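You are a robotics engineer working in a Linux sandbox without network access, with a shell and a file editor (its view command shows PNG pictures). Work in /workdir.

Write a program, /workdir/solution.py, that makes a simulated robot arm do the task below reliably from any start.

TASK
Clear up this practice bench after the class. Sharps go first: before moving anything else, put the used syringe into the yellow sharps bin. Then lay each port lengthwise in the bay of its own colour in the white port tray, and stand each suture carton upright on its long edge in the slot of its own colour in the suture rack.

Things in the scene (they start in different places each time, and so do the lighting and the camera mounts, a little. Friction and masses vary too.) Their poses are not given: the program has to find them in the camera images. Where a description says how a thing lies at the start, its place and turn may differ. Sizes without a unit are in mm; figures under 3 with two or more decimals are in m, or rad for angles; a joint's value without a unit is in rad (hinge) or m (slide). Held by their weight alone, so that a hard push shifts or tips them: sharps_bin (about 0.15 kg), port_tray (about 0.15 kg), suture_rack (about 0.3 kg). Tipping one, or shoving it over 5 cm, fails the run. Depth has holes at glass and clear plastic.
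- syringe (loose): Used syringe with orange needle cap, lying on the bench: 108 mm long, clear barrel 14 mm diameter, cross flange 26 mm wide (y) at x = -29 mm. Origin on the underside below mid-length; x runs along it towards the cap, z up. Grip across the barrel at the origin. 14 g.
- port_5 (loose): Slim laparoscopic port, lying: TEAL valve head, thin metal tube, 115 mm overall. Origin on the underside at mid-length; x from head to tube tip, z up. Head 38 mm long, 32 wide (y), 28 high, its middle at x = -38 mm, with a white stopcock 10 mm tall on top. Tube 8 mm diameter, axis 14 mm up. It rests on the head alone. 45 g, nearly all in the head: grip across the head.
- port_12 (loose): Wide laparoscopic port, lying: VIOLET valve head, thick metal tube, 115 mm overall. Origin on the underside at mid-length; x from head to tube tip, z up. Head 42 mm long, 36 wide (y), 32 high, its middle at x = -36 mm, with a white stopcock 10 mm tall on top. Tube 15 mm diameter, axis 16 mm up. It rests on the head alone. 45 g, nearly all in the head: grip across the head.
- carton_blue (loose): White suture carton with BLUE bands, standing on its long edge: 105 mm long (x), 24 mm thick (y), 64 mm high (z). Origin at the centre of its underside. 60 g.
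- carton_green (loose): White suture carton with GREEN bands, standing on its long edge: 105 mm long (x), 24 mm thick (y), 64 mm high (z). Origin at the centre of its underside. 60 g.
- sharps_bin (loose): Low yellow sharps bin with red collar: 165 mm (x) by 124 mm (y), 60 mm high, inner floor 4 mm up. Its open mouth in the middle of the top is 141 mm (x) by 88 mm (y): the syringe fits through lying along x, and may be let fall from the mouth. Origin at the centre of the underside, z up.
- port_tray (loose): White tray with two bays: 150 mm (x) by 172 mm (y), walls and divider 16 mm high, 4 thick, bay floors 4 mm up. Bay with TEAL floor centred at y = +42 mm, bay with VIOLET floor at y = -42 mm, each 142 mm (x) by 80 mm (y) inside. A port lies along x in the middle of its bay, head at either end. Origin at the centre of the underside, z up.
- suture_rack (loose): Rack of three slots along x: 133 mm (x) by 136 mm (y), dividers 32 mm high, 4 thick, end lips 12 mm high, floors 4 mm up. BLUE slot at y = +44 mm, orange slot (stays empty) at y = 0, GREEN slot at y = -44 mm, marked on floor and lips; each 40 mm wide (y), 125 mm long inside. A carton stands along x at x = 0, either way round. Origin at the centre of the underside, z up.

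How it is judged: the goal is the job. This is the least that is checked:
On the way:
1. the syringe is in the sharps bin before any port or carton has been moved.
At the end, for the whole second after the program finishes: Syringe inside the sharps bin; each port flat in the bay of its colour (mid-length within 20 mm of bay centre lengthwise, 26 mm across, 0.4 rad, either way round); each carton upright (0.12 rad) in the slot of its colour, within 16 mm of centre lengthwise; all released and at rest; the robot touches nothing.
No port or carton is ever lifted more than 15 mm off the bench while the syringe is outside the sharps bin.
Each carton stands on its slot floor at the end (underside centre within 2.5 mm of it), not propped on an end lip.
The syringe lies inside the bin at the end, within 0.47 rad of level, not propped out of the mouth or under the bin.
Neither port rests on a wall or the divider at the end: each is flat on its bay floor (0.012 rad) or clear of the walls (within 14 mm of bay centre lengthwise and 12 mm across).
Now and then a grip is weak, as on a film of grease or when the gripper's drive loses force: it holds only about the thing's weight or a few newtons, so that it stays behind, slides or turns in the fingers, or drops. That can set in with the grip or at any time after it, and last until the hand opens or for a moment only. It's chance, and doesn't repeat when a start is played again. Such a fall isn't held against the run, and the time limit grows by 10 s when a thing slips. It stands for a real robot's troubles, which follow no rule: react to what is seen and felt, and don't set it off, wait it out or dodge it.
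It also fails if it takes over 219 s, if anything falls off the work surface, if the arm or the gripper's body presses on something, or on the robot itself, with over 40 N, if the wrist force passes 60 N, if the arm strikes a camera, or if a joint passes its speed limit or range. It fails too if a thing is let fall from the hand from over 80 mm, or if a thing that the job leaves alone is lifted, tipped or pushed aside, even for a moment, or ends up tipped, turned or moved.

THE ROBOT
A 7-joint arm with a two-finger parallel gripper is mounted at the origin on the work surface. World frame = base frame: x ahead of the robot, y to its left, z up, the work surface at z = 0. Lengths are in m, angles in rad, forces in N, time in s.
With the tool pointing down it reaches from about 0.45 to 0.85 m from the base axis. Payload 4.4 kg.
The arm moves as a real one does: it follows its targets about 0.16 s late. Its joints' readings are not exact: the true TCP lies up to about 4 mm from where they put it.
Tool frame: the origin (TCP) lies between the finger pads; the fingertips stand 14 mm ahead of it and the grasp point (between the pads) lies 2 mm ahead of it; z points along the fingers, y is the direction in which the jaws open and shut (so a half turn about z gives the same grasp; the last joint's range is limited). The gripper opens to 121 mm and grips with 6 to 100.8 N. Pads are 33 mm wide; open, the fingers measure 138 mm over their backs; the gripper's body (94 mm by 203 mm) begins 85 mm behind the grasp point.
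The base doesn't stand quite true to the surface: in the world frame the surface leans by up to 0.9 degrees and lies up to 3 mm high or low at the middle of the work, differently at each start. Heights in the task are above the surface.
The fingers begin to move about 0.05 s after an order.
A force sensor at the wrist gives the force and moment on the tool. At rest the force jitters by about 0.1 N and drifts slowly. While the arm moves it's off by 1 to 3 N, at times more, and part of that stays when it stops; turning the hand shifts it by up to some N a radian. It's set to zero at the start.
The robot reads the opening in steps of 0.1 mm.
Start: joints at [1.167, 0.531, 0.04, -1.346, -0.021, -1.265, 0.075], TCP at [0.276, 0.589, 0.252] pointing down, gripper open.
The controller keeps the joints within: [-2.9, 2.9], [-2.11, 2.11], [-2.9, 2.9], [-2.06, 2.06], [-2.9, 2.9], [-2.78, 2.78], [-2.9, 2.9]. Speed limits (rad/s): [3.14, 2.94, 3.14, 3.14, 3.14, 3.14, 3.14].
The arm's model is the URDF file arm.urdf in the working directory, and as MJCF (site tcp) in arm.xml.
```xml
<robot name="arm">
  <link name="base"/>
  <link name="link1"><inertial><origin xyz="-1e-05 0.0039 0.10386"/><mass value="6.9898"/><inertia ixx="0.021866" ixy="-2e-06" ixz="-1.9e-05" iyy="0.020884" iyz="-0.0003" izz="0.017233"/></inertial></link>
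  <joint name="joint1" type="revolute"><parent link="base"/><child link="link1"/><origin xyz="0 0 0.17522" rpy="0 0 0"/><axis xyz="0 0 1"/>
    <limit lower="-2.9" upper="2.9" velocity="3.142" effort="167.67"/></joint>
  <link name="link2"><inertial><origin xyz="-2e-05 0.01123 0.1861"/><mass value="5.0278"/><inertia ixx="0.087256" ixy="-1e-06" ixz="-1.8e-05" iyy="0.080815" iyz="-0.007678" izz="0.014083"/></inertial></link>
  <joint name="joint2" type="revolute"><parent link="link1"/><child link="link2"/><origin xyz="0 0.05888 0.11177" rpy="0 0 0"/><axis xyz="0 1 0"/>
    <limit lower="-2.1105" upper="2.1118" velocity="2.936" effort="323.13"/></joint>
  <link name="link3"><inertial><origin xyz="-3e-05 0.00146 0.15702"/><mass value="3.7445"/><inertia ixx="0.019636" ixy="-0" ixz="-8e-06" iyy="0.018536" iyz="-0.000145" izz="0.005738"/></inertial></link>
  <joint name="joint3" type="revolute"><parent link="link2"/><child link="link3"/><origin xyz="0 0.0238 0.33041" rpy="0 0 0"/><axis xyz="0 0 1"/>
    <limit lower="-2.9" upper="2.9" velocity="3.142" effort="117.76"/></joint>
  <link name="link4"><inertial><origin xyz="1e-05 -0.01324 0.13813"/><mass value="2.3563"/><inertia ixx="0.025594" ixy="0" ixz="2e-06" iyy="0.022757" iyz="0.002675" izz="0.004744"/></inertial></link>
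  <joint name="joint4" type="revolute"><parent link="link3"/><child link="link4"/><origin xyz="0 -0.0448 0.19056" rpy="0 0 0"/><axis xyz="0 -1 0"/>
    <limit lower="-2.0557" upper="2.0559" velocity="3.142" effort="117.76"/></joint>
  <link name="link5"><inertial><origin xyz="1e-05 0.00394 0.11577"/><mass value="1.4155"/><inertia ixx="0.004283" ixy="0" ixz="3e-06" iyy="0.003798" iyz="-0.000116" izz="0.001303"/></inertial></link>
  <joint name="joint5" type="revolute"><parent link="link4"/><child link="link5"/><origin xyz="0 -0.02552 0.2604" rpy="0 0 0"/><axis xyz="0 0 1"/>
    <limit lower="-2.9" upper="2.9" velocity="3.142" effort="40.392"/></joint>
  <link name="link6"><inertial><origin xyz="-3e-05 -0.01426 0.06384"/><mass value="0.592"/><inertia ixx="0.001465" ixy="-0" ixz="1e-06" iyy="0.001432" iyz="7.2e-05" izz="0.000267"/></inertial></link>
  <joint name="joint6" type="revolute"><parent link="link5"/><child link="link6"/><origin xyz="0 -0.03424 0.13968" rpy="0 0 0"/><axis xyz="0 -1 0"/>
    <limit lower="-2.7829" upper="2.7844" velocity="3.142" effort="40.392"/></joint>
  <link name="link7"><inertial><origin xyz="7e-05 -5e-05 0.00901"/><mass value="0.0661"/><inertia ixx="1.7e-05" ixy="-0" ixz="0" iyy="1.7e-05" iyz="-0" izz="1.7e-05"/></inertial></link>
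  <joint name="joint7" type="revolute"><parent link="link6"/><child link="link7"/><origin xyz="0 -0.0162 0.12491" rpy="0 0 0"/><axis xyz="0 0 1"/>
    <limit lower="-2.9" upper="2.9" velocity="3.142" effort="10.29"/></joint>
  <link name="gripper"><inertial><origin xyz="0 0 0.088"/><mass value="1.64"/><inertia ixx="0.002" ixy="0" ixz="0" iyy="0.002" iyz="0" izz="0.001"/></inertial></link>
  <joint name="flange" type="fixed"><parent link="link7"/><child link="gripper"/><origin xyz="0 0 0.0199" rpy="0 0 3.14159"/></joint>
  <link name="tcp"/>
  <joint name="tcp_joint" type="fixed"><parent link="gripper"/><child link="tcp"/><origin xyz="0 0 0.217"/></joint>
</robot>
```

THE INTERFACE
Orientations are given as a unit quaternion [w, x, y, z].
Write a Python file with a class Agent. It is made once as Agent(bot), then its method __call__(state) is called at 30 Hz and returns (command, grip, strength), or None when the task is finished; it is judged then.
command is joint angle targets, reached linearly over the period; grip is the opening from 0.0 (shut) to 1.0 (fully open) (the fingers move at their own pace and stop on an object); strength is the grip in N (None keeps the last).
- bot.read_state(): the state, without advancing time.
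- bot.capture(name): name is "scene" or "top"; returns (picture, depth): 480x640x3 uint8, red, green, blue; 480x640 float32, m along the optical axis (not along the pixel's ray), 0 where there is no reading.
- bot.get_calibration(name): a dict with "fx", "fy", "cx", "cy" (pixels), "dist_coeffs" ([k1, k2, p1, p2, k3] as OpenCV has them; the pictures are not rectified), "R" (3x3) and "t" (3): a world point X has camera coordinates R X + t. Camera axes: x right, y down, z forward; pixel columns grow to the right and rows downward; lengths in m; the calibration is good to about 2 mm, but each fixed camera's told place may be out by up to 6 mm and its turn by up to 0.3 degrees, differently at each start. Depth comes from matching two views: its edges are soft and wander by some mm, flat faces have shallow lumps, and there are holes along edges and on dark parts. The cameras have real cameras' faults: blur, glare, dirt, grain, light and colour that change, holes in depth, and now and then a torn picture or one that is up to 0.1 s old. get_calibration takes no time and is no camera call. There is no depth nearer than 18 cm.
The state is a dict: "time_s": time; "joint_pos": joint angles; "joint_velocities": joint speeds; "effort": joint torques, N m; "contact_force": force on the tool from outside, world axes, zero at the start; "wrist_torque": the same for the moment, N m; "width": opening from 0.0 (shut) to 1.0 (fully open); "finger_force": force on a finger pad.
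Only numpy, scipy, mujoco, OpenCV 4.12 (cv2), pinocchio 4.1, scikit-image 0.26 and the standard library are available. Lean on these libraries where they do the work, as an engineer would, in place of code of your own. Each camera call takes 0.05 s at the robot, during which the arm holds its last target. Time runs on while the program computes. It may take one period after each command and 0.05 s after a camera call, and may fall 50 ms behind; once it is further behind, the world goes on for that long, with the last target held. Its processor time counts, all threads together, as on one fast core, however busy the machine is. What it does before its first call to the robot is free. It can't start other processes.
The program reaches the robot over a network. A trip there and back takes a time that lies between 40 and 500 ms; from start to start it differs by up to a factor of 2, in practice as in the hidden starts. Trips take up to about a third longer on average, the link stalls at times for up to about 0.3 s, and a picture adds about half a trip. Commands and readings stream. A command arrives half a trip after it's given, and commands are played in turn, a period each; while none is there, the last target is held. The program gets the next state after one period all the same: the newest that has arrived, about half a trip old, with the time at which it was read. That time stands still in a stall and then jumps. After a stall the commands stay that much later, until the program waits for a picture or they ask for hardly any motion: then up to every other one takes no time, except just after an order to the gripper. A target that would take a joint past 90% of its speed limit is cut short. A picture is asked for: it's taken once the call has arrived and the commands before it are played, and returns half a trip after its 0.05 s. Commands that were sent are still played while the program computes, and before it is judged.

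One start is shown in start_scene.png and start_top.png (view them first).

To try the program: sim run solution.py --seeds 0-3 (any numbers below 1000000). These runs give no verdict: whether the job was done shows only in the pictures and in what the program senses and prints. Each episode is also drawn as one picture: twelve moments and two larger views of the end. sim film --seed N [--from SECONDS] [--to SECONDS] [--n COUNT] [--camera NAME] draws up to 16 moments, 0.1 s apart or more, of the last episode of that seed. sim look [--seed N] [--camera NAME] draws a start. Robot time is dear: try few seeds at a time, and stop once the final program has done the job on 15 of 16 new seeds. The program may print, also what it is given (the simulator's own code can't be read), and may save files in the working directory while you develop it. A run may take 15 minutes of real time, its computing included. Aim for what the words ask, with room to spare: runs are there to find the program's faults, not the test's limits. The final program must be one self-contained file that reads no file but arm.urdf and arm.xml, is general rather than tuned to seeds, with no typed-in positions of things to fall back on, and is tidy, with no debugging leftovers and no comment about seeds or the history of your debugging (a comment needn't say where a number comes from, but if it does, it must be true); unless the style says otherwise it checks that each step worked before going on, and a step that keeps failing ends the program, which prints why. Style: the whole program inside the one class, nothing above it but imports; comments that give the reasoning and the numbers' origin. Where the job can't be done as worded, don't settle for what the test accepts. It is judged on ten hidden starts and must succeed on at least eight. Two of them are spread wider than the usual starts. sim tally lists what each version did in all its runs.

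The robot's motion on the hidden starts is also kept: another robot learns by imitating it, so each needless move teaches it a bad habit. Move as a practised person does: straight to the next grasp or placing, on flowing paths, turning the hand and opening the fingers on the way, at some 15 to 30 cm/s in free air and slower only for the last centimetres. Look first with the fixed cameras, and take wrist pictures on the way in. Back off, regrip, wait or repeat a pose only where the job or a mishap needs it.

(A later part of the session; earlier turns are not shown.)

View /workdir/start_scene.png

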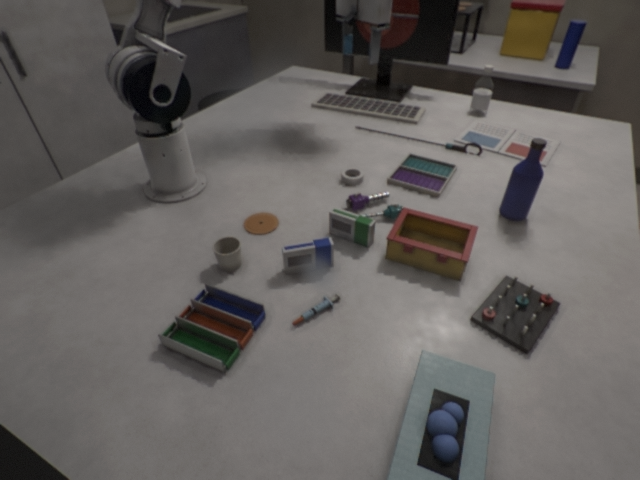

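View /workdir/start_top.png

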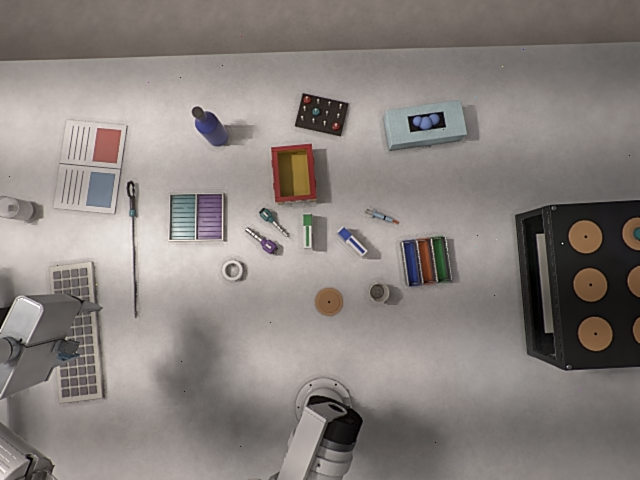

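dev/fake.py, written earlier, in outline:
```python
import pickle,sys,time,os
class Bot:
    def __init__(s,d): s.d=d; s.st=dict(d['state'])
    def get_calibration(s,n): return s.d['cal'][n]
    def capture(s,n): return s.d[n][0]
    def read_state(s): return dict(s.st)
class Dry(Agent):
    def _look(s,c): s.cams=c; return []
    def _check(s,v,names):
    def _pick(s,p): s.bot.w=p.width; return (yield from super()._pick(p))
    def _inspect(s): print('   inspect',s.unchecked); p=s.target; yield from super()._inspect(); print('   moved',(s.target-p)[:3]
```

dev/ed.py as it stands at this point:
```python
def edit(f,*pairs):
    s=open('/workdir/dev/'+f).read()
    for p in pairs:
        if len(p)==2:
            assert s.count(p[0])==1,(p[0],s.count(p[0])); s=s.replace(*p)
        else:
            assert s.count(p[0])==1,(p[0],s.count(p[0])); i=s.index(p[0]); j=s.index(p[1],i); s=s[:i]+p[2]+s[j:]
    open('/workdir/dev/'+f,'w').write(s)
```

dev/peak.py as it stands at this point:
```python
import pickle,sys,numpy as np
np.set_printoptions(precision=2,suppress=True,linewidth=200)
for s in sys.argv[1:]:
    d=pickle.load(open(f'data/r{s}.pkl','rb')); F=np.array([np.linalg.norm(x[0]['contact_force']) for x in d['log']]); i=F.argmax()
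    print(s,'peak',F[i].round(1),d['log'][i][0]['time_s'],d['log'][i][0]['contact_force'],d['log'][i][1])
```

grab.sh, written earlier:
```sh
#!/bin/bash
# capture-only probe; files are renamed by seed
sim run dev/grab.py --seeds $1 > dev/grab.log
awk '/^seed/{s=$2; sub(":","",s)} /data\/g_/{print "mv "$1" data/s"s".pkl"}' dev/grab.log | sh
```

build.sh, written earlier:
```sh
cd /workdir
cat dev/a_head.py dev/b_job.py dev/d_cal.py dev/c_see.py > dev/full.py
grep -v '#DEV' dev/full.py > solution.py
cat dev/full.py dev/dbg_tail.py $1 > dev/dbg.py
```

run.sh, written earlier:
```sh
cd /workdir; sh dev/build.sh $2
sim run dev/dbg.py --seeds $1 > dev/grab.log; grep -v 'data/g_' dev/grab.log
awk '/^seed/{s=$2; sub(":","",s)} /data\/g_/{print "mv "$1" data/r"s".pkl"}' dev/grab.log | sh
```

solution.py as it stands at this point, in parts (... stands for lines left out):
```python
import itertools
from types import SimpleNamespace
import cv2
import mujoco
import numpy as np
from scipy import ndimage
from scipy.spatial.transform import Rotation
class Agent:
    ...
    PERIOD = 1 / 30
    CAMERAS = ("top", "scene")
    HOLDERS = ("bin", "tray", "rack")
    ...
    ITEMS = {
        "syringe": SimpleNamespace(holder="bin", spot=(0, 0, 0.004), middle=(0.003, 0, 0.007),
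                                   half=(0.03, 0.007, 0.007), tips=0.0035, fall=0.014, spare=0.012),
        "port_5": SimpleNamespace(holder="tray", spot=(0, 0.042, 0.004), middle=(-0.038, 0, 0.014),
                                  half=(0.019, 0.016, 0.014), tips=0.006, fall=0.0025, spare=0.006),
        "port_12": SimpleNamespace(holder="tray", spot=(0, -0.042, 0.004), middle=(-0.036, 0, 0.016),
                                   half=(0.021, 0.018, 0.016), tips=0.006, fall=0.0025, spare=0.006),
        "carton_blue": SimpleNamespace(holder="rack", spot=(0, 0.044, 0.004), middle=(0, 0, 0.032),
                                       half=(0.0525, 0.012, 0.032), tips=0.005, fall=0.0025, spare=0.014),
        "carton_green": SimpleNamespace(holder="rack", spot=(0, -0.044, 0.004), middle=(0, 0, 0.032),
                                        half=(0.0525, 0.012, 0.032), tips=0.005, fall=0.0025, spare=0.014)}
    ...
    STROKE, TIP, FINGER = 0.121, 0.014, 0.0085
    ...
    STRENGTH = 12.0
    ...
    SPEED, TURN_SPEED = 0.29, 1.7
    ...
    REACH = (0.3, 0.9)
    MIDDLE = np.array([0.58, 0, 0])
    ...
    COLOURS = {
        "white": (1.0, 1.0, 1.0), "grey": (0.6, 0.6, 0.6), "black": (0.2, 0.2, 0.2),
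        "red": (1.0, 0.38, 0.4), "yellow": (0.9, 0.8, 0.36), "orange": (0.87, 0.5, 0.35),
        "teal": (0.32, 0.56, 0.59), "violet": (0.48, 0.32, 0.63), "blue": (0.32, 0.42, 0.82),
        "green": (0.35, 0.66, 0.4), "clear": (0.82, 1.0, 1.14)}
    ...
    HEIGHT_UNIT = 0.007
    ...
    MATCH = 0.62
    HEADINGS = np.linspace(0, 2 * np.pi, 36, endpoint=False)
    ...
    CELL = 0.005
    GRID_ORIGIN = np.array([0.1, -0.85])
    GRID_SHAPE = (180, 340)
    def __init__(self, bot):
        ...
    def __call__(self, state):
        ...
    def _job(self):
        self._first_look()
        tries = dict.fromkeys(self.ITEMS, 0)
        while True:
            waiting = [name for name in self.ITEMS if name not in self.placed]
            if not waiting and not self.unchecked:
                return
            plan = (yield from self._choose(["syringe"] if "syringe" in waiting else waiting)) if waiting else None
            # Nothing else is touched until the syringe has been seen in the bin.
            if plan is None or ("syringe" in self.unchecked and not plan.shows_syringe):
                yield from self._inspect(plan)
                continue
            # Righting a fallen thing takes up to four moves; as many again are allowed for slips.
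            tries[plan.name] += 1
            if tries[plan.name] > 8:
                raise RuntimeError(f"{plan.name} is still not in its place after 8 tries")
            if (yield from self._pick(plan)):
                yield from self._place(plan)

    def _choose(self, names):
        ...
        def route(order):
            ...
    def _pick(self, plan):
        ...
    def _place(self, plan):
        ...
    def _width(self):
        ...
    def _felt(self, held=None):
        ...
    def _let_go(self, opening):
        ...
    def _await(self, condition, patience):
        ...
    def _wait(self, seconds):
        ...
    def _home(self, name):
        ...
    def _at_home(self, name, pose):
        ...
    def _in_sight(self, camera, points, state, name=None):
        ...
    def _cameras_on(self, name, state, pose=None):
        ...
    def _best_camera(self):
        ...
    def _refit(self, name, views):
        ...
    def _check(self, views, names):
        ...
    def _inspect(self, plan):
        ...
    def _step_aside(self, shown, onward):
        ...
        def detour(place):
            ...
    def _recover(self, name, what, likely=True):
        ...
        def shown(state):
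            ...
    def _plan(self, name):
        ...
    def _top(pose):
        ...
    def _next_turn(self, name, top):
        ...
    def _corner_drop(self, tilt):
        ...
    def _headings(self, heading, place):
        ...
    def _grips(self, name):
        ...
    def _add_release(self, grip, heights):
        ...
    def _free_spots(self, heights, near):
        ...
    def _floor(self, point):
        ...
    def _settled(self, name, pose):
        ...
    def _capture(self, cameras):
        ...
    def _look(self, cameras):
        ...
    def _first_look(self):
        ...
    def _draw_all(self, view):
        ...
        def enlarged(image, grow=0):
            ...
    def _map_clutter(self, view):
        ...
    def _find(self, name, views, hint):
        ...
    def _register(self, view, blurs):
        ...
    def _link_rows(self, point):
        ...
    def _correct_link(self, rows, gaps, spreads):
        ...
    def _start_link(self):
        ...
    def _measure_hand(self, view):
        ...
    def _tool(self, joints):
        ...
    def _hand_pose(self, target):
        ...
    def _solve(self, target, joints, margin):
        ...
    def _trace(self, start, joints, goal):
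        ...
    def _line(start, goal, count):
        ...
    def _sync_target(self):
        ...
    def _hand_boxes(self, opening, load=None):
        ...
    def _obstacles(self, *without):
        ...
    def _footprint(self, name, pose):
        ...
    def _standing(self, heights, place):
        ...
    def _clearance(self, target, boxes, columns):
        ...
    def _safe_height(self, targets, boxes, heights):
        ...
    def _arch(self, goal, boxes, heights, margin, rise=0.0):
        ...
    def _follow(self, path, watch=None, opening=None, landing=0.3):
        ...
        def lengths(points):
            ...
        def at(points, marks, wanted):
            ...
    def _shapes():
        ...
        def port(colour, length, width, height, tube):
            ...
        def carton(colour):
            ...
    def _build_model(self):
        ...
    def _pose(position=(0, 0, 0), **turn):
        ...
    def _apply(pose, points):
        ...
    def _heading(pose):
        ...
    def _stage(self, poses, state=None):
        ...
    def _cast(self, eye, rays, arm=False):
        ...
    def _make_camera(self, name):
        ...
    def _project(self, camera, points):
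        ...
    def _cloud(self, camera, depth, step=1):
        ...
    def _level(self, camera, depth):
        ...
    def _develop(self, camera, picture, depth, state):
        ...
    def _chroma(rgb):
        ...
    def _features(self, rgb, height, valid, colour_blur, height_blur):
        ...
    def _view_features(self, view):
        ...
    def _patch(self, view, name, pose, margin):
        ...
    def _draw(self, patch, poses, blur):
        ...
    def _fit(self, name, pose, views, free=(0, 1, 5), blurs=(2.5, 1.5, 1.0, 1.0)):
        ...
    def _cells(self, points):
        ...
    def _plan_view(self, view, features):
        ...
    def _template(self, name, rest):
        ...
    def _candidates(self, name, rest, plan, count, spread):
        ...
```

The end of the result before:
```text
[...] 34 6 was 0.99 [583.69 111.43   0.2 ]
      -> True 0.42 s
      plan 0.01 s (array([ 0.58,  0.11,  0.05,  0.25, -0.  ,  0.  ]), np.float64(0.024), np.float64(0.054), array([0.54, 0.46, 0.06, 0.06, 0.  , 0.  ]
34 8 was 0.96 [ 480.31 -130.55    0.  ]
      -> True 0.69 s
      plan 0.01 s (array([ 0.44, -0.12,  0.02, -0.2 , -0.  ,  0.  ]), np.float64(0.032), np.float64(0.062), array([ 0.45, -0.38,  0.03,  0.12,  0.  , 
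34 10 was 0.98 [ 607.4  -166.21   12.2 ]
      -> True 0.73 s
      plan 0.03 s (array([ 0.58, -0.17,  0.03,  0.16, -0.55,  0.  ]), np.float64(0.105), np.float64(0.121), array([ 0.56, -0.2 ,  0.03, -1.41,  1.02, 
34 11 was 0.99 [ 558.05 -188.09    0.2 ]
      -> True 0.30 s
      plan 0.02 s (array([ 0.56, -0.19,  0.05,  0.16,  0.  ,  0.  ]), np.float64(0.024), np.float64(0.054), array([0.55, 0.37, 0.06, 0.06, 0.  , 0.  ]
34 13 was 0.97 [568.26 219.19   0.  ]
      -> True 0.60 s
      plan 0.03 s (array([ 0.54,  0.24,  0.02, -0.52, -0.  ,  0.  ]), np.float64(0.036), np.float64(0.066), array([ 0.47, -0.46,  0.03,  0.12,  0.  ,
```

```bash
cd /workdir && cat > dev/t12.py <<'E'
import sys; sys.path.insert(0,'dev'); sys.argv=['',0,0]
from fake import *
from fake import _Base
d=pickle.load(open('data/s1.pkl','rb')); b=Bot(d); a=_Base(b); a.note=lambda *x:0; a.state=b.st; a.joints=b.st['joint_pos']; a._first_look()
a.clutter[:]=0; P=dict(a.poses); rng=np.random.default_rng(0)
for name in ('syringe','port_12','carton_blue'):
    h=a.ITEMS[name].holder
    for what in (name,h):
        row=[]
        for r in (.33,.35,.37,.39,.41,.45,.75,.8,.83,.86,.89):
            ok=0
            for k in range(12):
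                br=rng.uniform(-.7,.7); other=h if what==name else name
                a.poses={what:a._pose((r*np.cos(br),r*np.sin(br),0),z=rng.uniform(-3.14,3.14)),other:a._pose((.5,-.35*np.sign(br),0),z=.1)}
                p=a._plan(name); ok+=p is not None and bool(p.home)
            row.append((r,ok))
        print(what,row)
E
python dev/t12.py; rm -f data/g_*; python - <<'E'
import pickle,glob,numpy as np
R={}
for f in glob.glob('/workdir/data/r*.pkl'):
    try: d=pickle.load(open(f,'rb')); p=d['shots'][1]['poses']
    except Exception as e: continue
    for n,T in p.items(): R.setdefault(n,[]).append((*T[:2,3],np.hypot(*T[:2,3])))
for n,v in R.items(): print(n,len(v),np.min(v,0).round(2),np.max(v,0).round(2))
E
```

```text
syringe [(0.33, 9), (0.35, 11), (0.37, 12), (0.39, 12), (0.41, 12), (0.45, 12), (0.75, 12), (0.8, 12), (0.83, 12), (0.86, 12), (0.89, 12)]
bin [(0.33, 12), (0.35, 12), (0.37, 12), (0.39, 12), (0.41, 12), (0.45, 12), (0.75, 12), (0.8, 12), (0.83, 12), (0.86, 12), (0.89, 12)]
port_12 [(0.33, 9), (0.35, 11), (0.37, 12), (0.39, 12), (0.41, 12), (0.45, 12), (0.75, 12), (0.8, 12), (0.83, 12), (0.86, 12), (0.89, 11)]
tray [(0.33, 12), (0.35, 12), (0.37, 12), (0.39, 12), (0.41, 12), (0.45, 12), (0.75, 12), (0.8, 12), (0.83, 12), (0.86, 12), (0.89, 12)]
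carton_blue [(0.33, 10), (0.35, 12), (0.37, 12), (0.39, 12), (0.41, 12), (0.45, 12), (0.75, 12), (0.8, 12), (0.83, 12), (0.86, 12), (0.89, 12)]
rack [(0.33, 12), (0.35, 12), (0.37, 12), (0.39, 12), (0.41, 12), (0.45, 12), (0.75, 12), (0.8, 12), (0.83, 12), (0.86, 12), (0.89, 12)]
bin 18 [ 0.43 -0.45  0.52] [0.7  0.43 0.71]
tray 18 [ 0.43 -0.48  0.51] [0.69 0.45 0.71]
rack 18 [ 0.46 -0.4   0.56] [0.7  0.47 0.72]
syringe 18 [ 0.39 -0.3   0.42] [0.63 0.26 0.67]
port_5 18 [ 0.36 -0.28  0.43] [0.69 0.26 0.69]
port_12 18 [ 0.38 -0.26  0.45] [0.7  0.26 0.7 ]
carton_blue 18 [ 0.42 -0.29  0.42] [0.69 0.27 0.71]
carton_green 18 [ 0.39 -0.31  0.43] [0.65 0.28 0.71]
```

```bash
cd /workdir && python - <<'E'
import sys; sys.path.insert(0,'dev')
from ed import edit
edit('b_job.py',
('''            if not waiting and not self.unchecked:
                return
''','''            if not waiting and not self.unchecked:
                offsets = {name: np.linalg.norm((self.poses[name] - self._home(name))[:2, 3]) for name in self.ITEMS
                           if name not in self.hidden}
                print("Done. Seen off centre by:", ", ".join(f"{name} {1000 * gap:.0f} mm" for name, gap in offsets.items()))
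                return
'''))
edit('b_job.py',('''                offsets = {name: np.linalg.norm((self.poses[name] - self._home(name))[:2, 3]) for name in self.ITEMS
                           if name not in self.hidden}
                print("Done. Seen off centre by:", ", ".join(f"{name} {1000 * gap:.0f} mm" for name, gap in offsets.items()))
''','''                for name in sorted(self.placed - self.hidden):
                    gap = np.linalg.norm((self.poses[name] - self._home(name))[:2, 3])
                    print(f"{name} was seen in its place, {1000 * gap:.0f} mm off centre")
'''))
E
sh dev/build.sh; sim run solution.py --seeds 100-103
```

```text
seed 100: ran (42.44 s, 1.47 s of it while the program computed)
  peaks (forces smoothed over 0.04 s; joint_speed as a share of its limit): {'wrist_N': 27.16, 'joint_speed': 0.68}
  printed:
    carton_blue was not seen in its place; looking for it
    carton_blue was seen in its place, 6 mm off centre
    carton_green was seen in its place, 5 mm off centre
    port_12 was seen in its place, 2 mm off centre
    port_5 was seen in its place, 5 mm off centre
    syringe was seen in its place, 6 mm off centre
seed 101: ran (40.34 s, 1.49 s of it while the program computed)
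  peaks (forces smoothed over 0.04 s; joint_speed as a share of its limit): {'wrist_N': 5.89, 'joint_speed': 0.53}
  printed:
    carton_blue was seen in its place, 3 mm off centre
    carton_green was seen in its place, 3 mm off centre
    port_12 was seen in its place, 2 mm off centre
    port_5 was seen in its place, 5 mm off centre
    syringe was seen in its place, 2 mm off centre
seed 102: ran (41.56 s, 1.32 s of it while the program computed)
  peaks (forces smoothed over 0.04 s; joint_speed as a share of its limit): {'wrist_N': 5.58, 'joint_speed': 0.69}
  printed:
    carton_blue was seen in its place, 2 mm off centre
    carton_green was seen in its place, 1 mm off centre
    port_12 was seen in its place, 1 mm off centre
    port_5 was seen in its place, 1 mm off centre
    syringe was seen in its place, 3 mm off centre
seed 103: ran (70.04 s, 4.56 s of it while the program computed)
  peaks (forces smoothed over 0.04 s; joint_speed as a share of its limit): {'wrist_N': 39.05, 'joint_speed': 0.54}
  printed:
    port_5 was not gripped firmly; looking for it
    port_5 was not gripped firmly; looking for it
    port_5 was not gripped firmly; looking for it
    port_5 was not reached, the hand met something; looking for it
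    port_5 was not gripped firmly; looking for it
    port_5 was not gripped firmly; looking for it
    port_5 was not gripped firmly; looking for it
    port_5 was not gripped firmly; looking for it
    Giving up: port_5 is still not in its place after 8 tries
seed 100 drawn, picture: /workdir/pics/film_46_100.png
seed 101 drawn, picture: /workdir/pics/film_46_101.png
seed 102 drawn, picture: /workdir/pics/film_46_102.png
seed 103 drawn, picture: /workdir/pics/film_46_103.png
4 run
```

View /workdir/pics/film_46_103.png

View /workdir/pics/film_46_100.png

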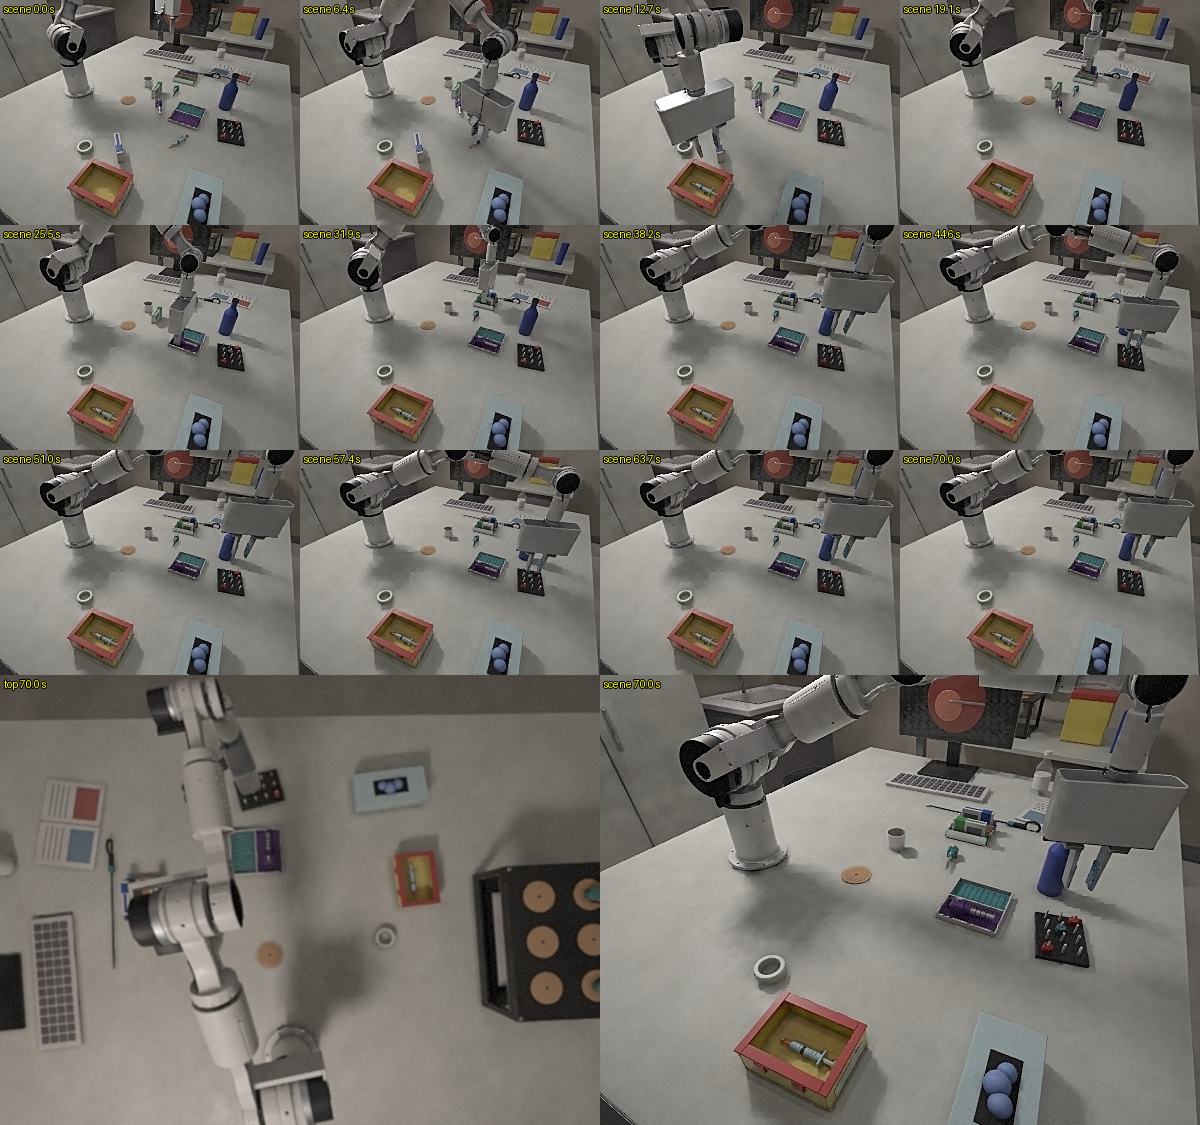

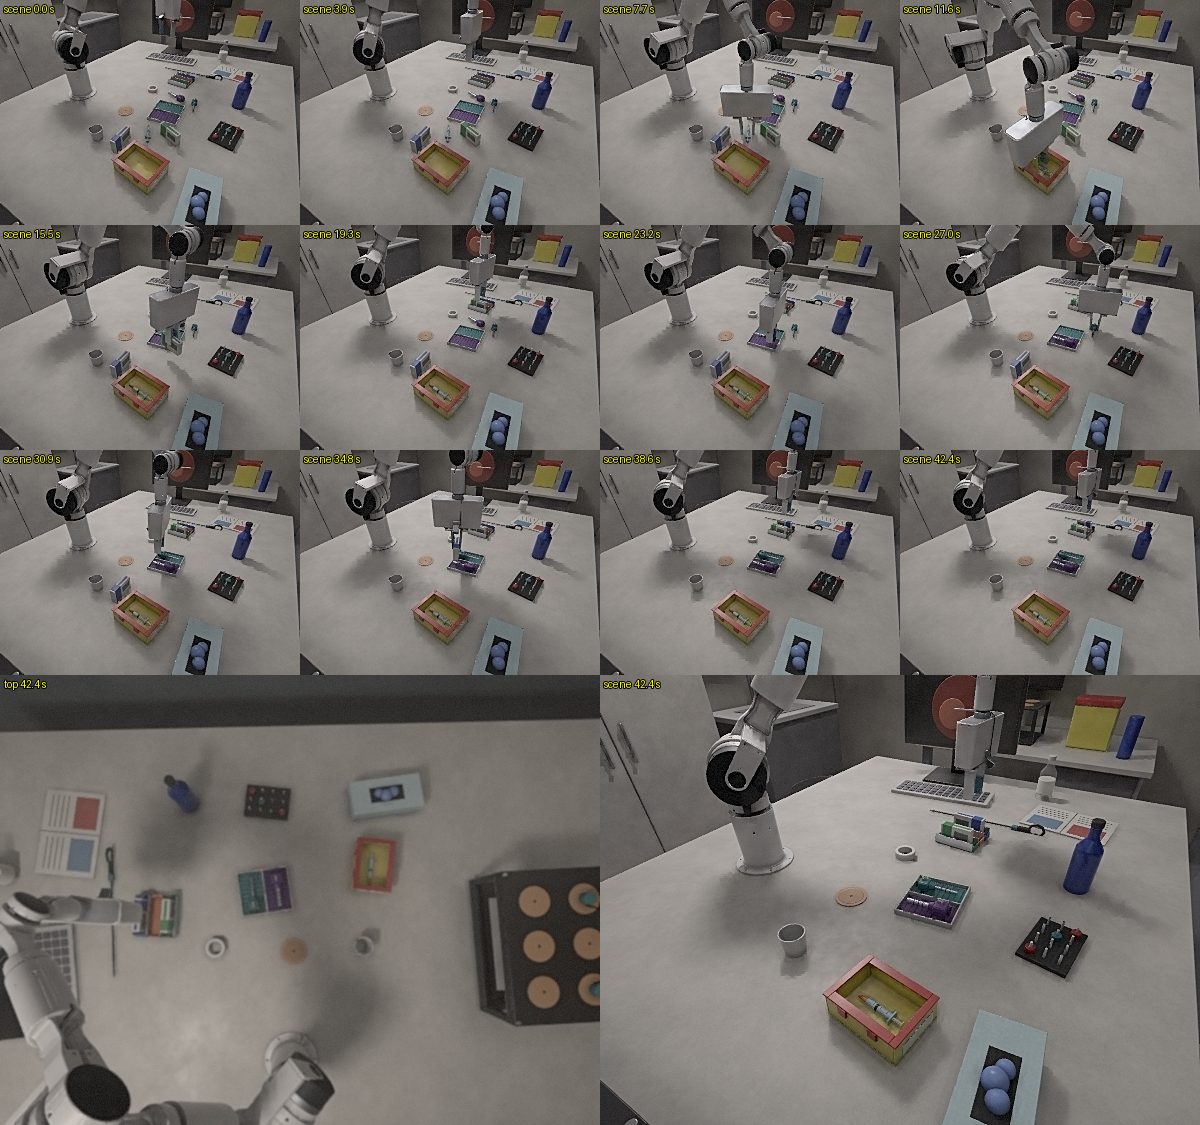

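```bash
cd /workdir && cat dev/grab.py dev/grab.sh; sh dev/grab.sh 103 2>&1 | tail -3; sh dev/run.sh 100; python dev/peak.py 100; sim tally | tail -4
```

```text
import numpy as np, time, pickle, os
class Agent:
    def __init__(s,bot):
        s.bot=bot
    def __call__(s,state):
        d={'state':state,'cal':{n:s.bot.get_calibration(n) for n in('top','scene')},'top':[],'scene':[]}
        for i in range(3):
            for n in('top','scene'):
                d[n].append(s.bot.capture(n)); print(n,s.bot.read_state()['time_s'])
        name='/workdir/data/g_%d.pkl'%(time.time()*1000)
        pickle.dump(d,open(name,'wb')); print(name,os.getcwd(),state,d['cal'])
        return None
#!/bin/bash
# capture-only probe; files are renamed by seed
sim run dev/grab.py --seeds $1 > dev/grab.log
awk '/^seed/{s=$2; sub(":","",s)} /data\/g_/{print "mv "$1" data/s"s".pkl"}' dev/grab.log | sh
seed 100: ran (41.33 s, 1.49 s of it while the program computed)
  peaks (forces smoothed over 0.04 s; joint_speed as a share of its limit): {'wrist_N': 5.4, 'joint_speed': 0.68}
  printed:
    2.2 pick syringe [ 0.54 -0.11  0.02 -1.06  0.    0.  ] open 0.044 to [ 0.62 -0.29  0.04 -0.14  0.    0.  ] 4.008
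    8.2 grip 13.636 11.989
    11.0 release syringe None 13.636 11.989 [-1.48  0.67 -0.05]
    11.2 pick carton_green [ 0.64 -0.09  0.05 -0.36  0.    0.  ] open 0.054 to [ 0.47  0.38  0.06 -0.07  0.    0.  ] 8.271
    14.0 check syringe 0.826 [ 7.17 -1.09]
    14.6 grip 23.916 11.935
    18.3 release carton_green None 23.916 11.936 [-1.35 -0.15 -0.58]
    18.5 pick port_12 [ 0.56  0.21  0.02 -0.28  0.    0.  ] open 0.058 to [0.59 0.03 0.03 0.12 0.   0.  ] 6.045
    21.3 grip 35.979 12.05
    23.8 release port_12 None 35.979 11.967 [-0.89  0.54 -0.57]
    24.0 pick port_5 [ 0.64  0.22  0.02 -1.32  0.    0.  ] open 0.062 to [0.5  0.1  0.03 0.12 0.   0.  ] 5.28
    27.0 check port_12 0.961 [-0.1  -2.48]
    27.1 grip 31.993 11.969
    29.9 release port_5 None 31.993 11.967 [-1.04  0.47 -0.8 ]
    30.0 pick carton_blue [ 0.47 -0.22  0.05  1.61  0.    0.  ] open 0.054 to [0.47 0.47 0.06 3.08 0.   0.  ] 4.251
    33.3 check carton_green 0.983 [ 0.89 -4.37]
    33.3 check port_5 0.943 [-3.35 -2.82]
    33.4 grip 23.916 11.947
    37.7 release carton_blue None 23.916 11.949 [ 0.83  1.88 -0.73]
    39.8 check carton_blue 0.983 [-0.55 -7.97]
    39.8 check carton_green 0.982 [ 1.22 -4.6 ]
    39.8 check port_12 0.947 [-0.59 -2.17]
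    39.8 check port_5 0.923 [-4.04 -2.21]
    39.8 check syringe 0.935 [ 8.35 -2.05]
    carton_blue was seen in its place, 8 mm off centre
    carton_green was seen in its place, 5 mm off centre
    port_12 was seen in its place, 2 mm off centre
    port_5 was seen in its place, 5 mm off centre
    syringe was seen in its place, 9 mm off centre
seed 100 drawn, picture: /workdir/pics/film_48_100.png
1 run
100 peak 6.2 27.5417 [-2.14  2.23  5.39] [ 0.63  0.21  0.06 -1.3  -0.   -0.  ]
version 9, dev/dbg.py: 2 runs, on seeds 30-31; peak wrist force 6 N, highest fall 5 mm, largest shift of a thing to be left alone 0 mm
version 10, dev/dbg.py: 3 runs, on seeds 32-34; peak wrist force 19 N, highest fall 71 mm, largest shift of a thing to be left alone 0 mm
version 11, solution.py as it stands: 4 runs, on seeds 100-103; peak wrist force 39 N, highest fall 8 mm, largest shift of a thing to be left alone 0 mm
version 12, dev/dbg.py: 1 runs, on seeds 100; peak wrist force 5 N, highest fall 6 mm, largest shift of a thing to be left alone 0 mm
```

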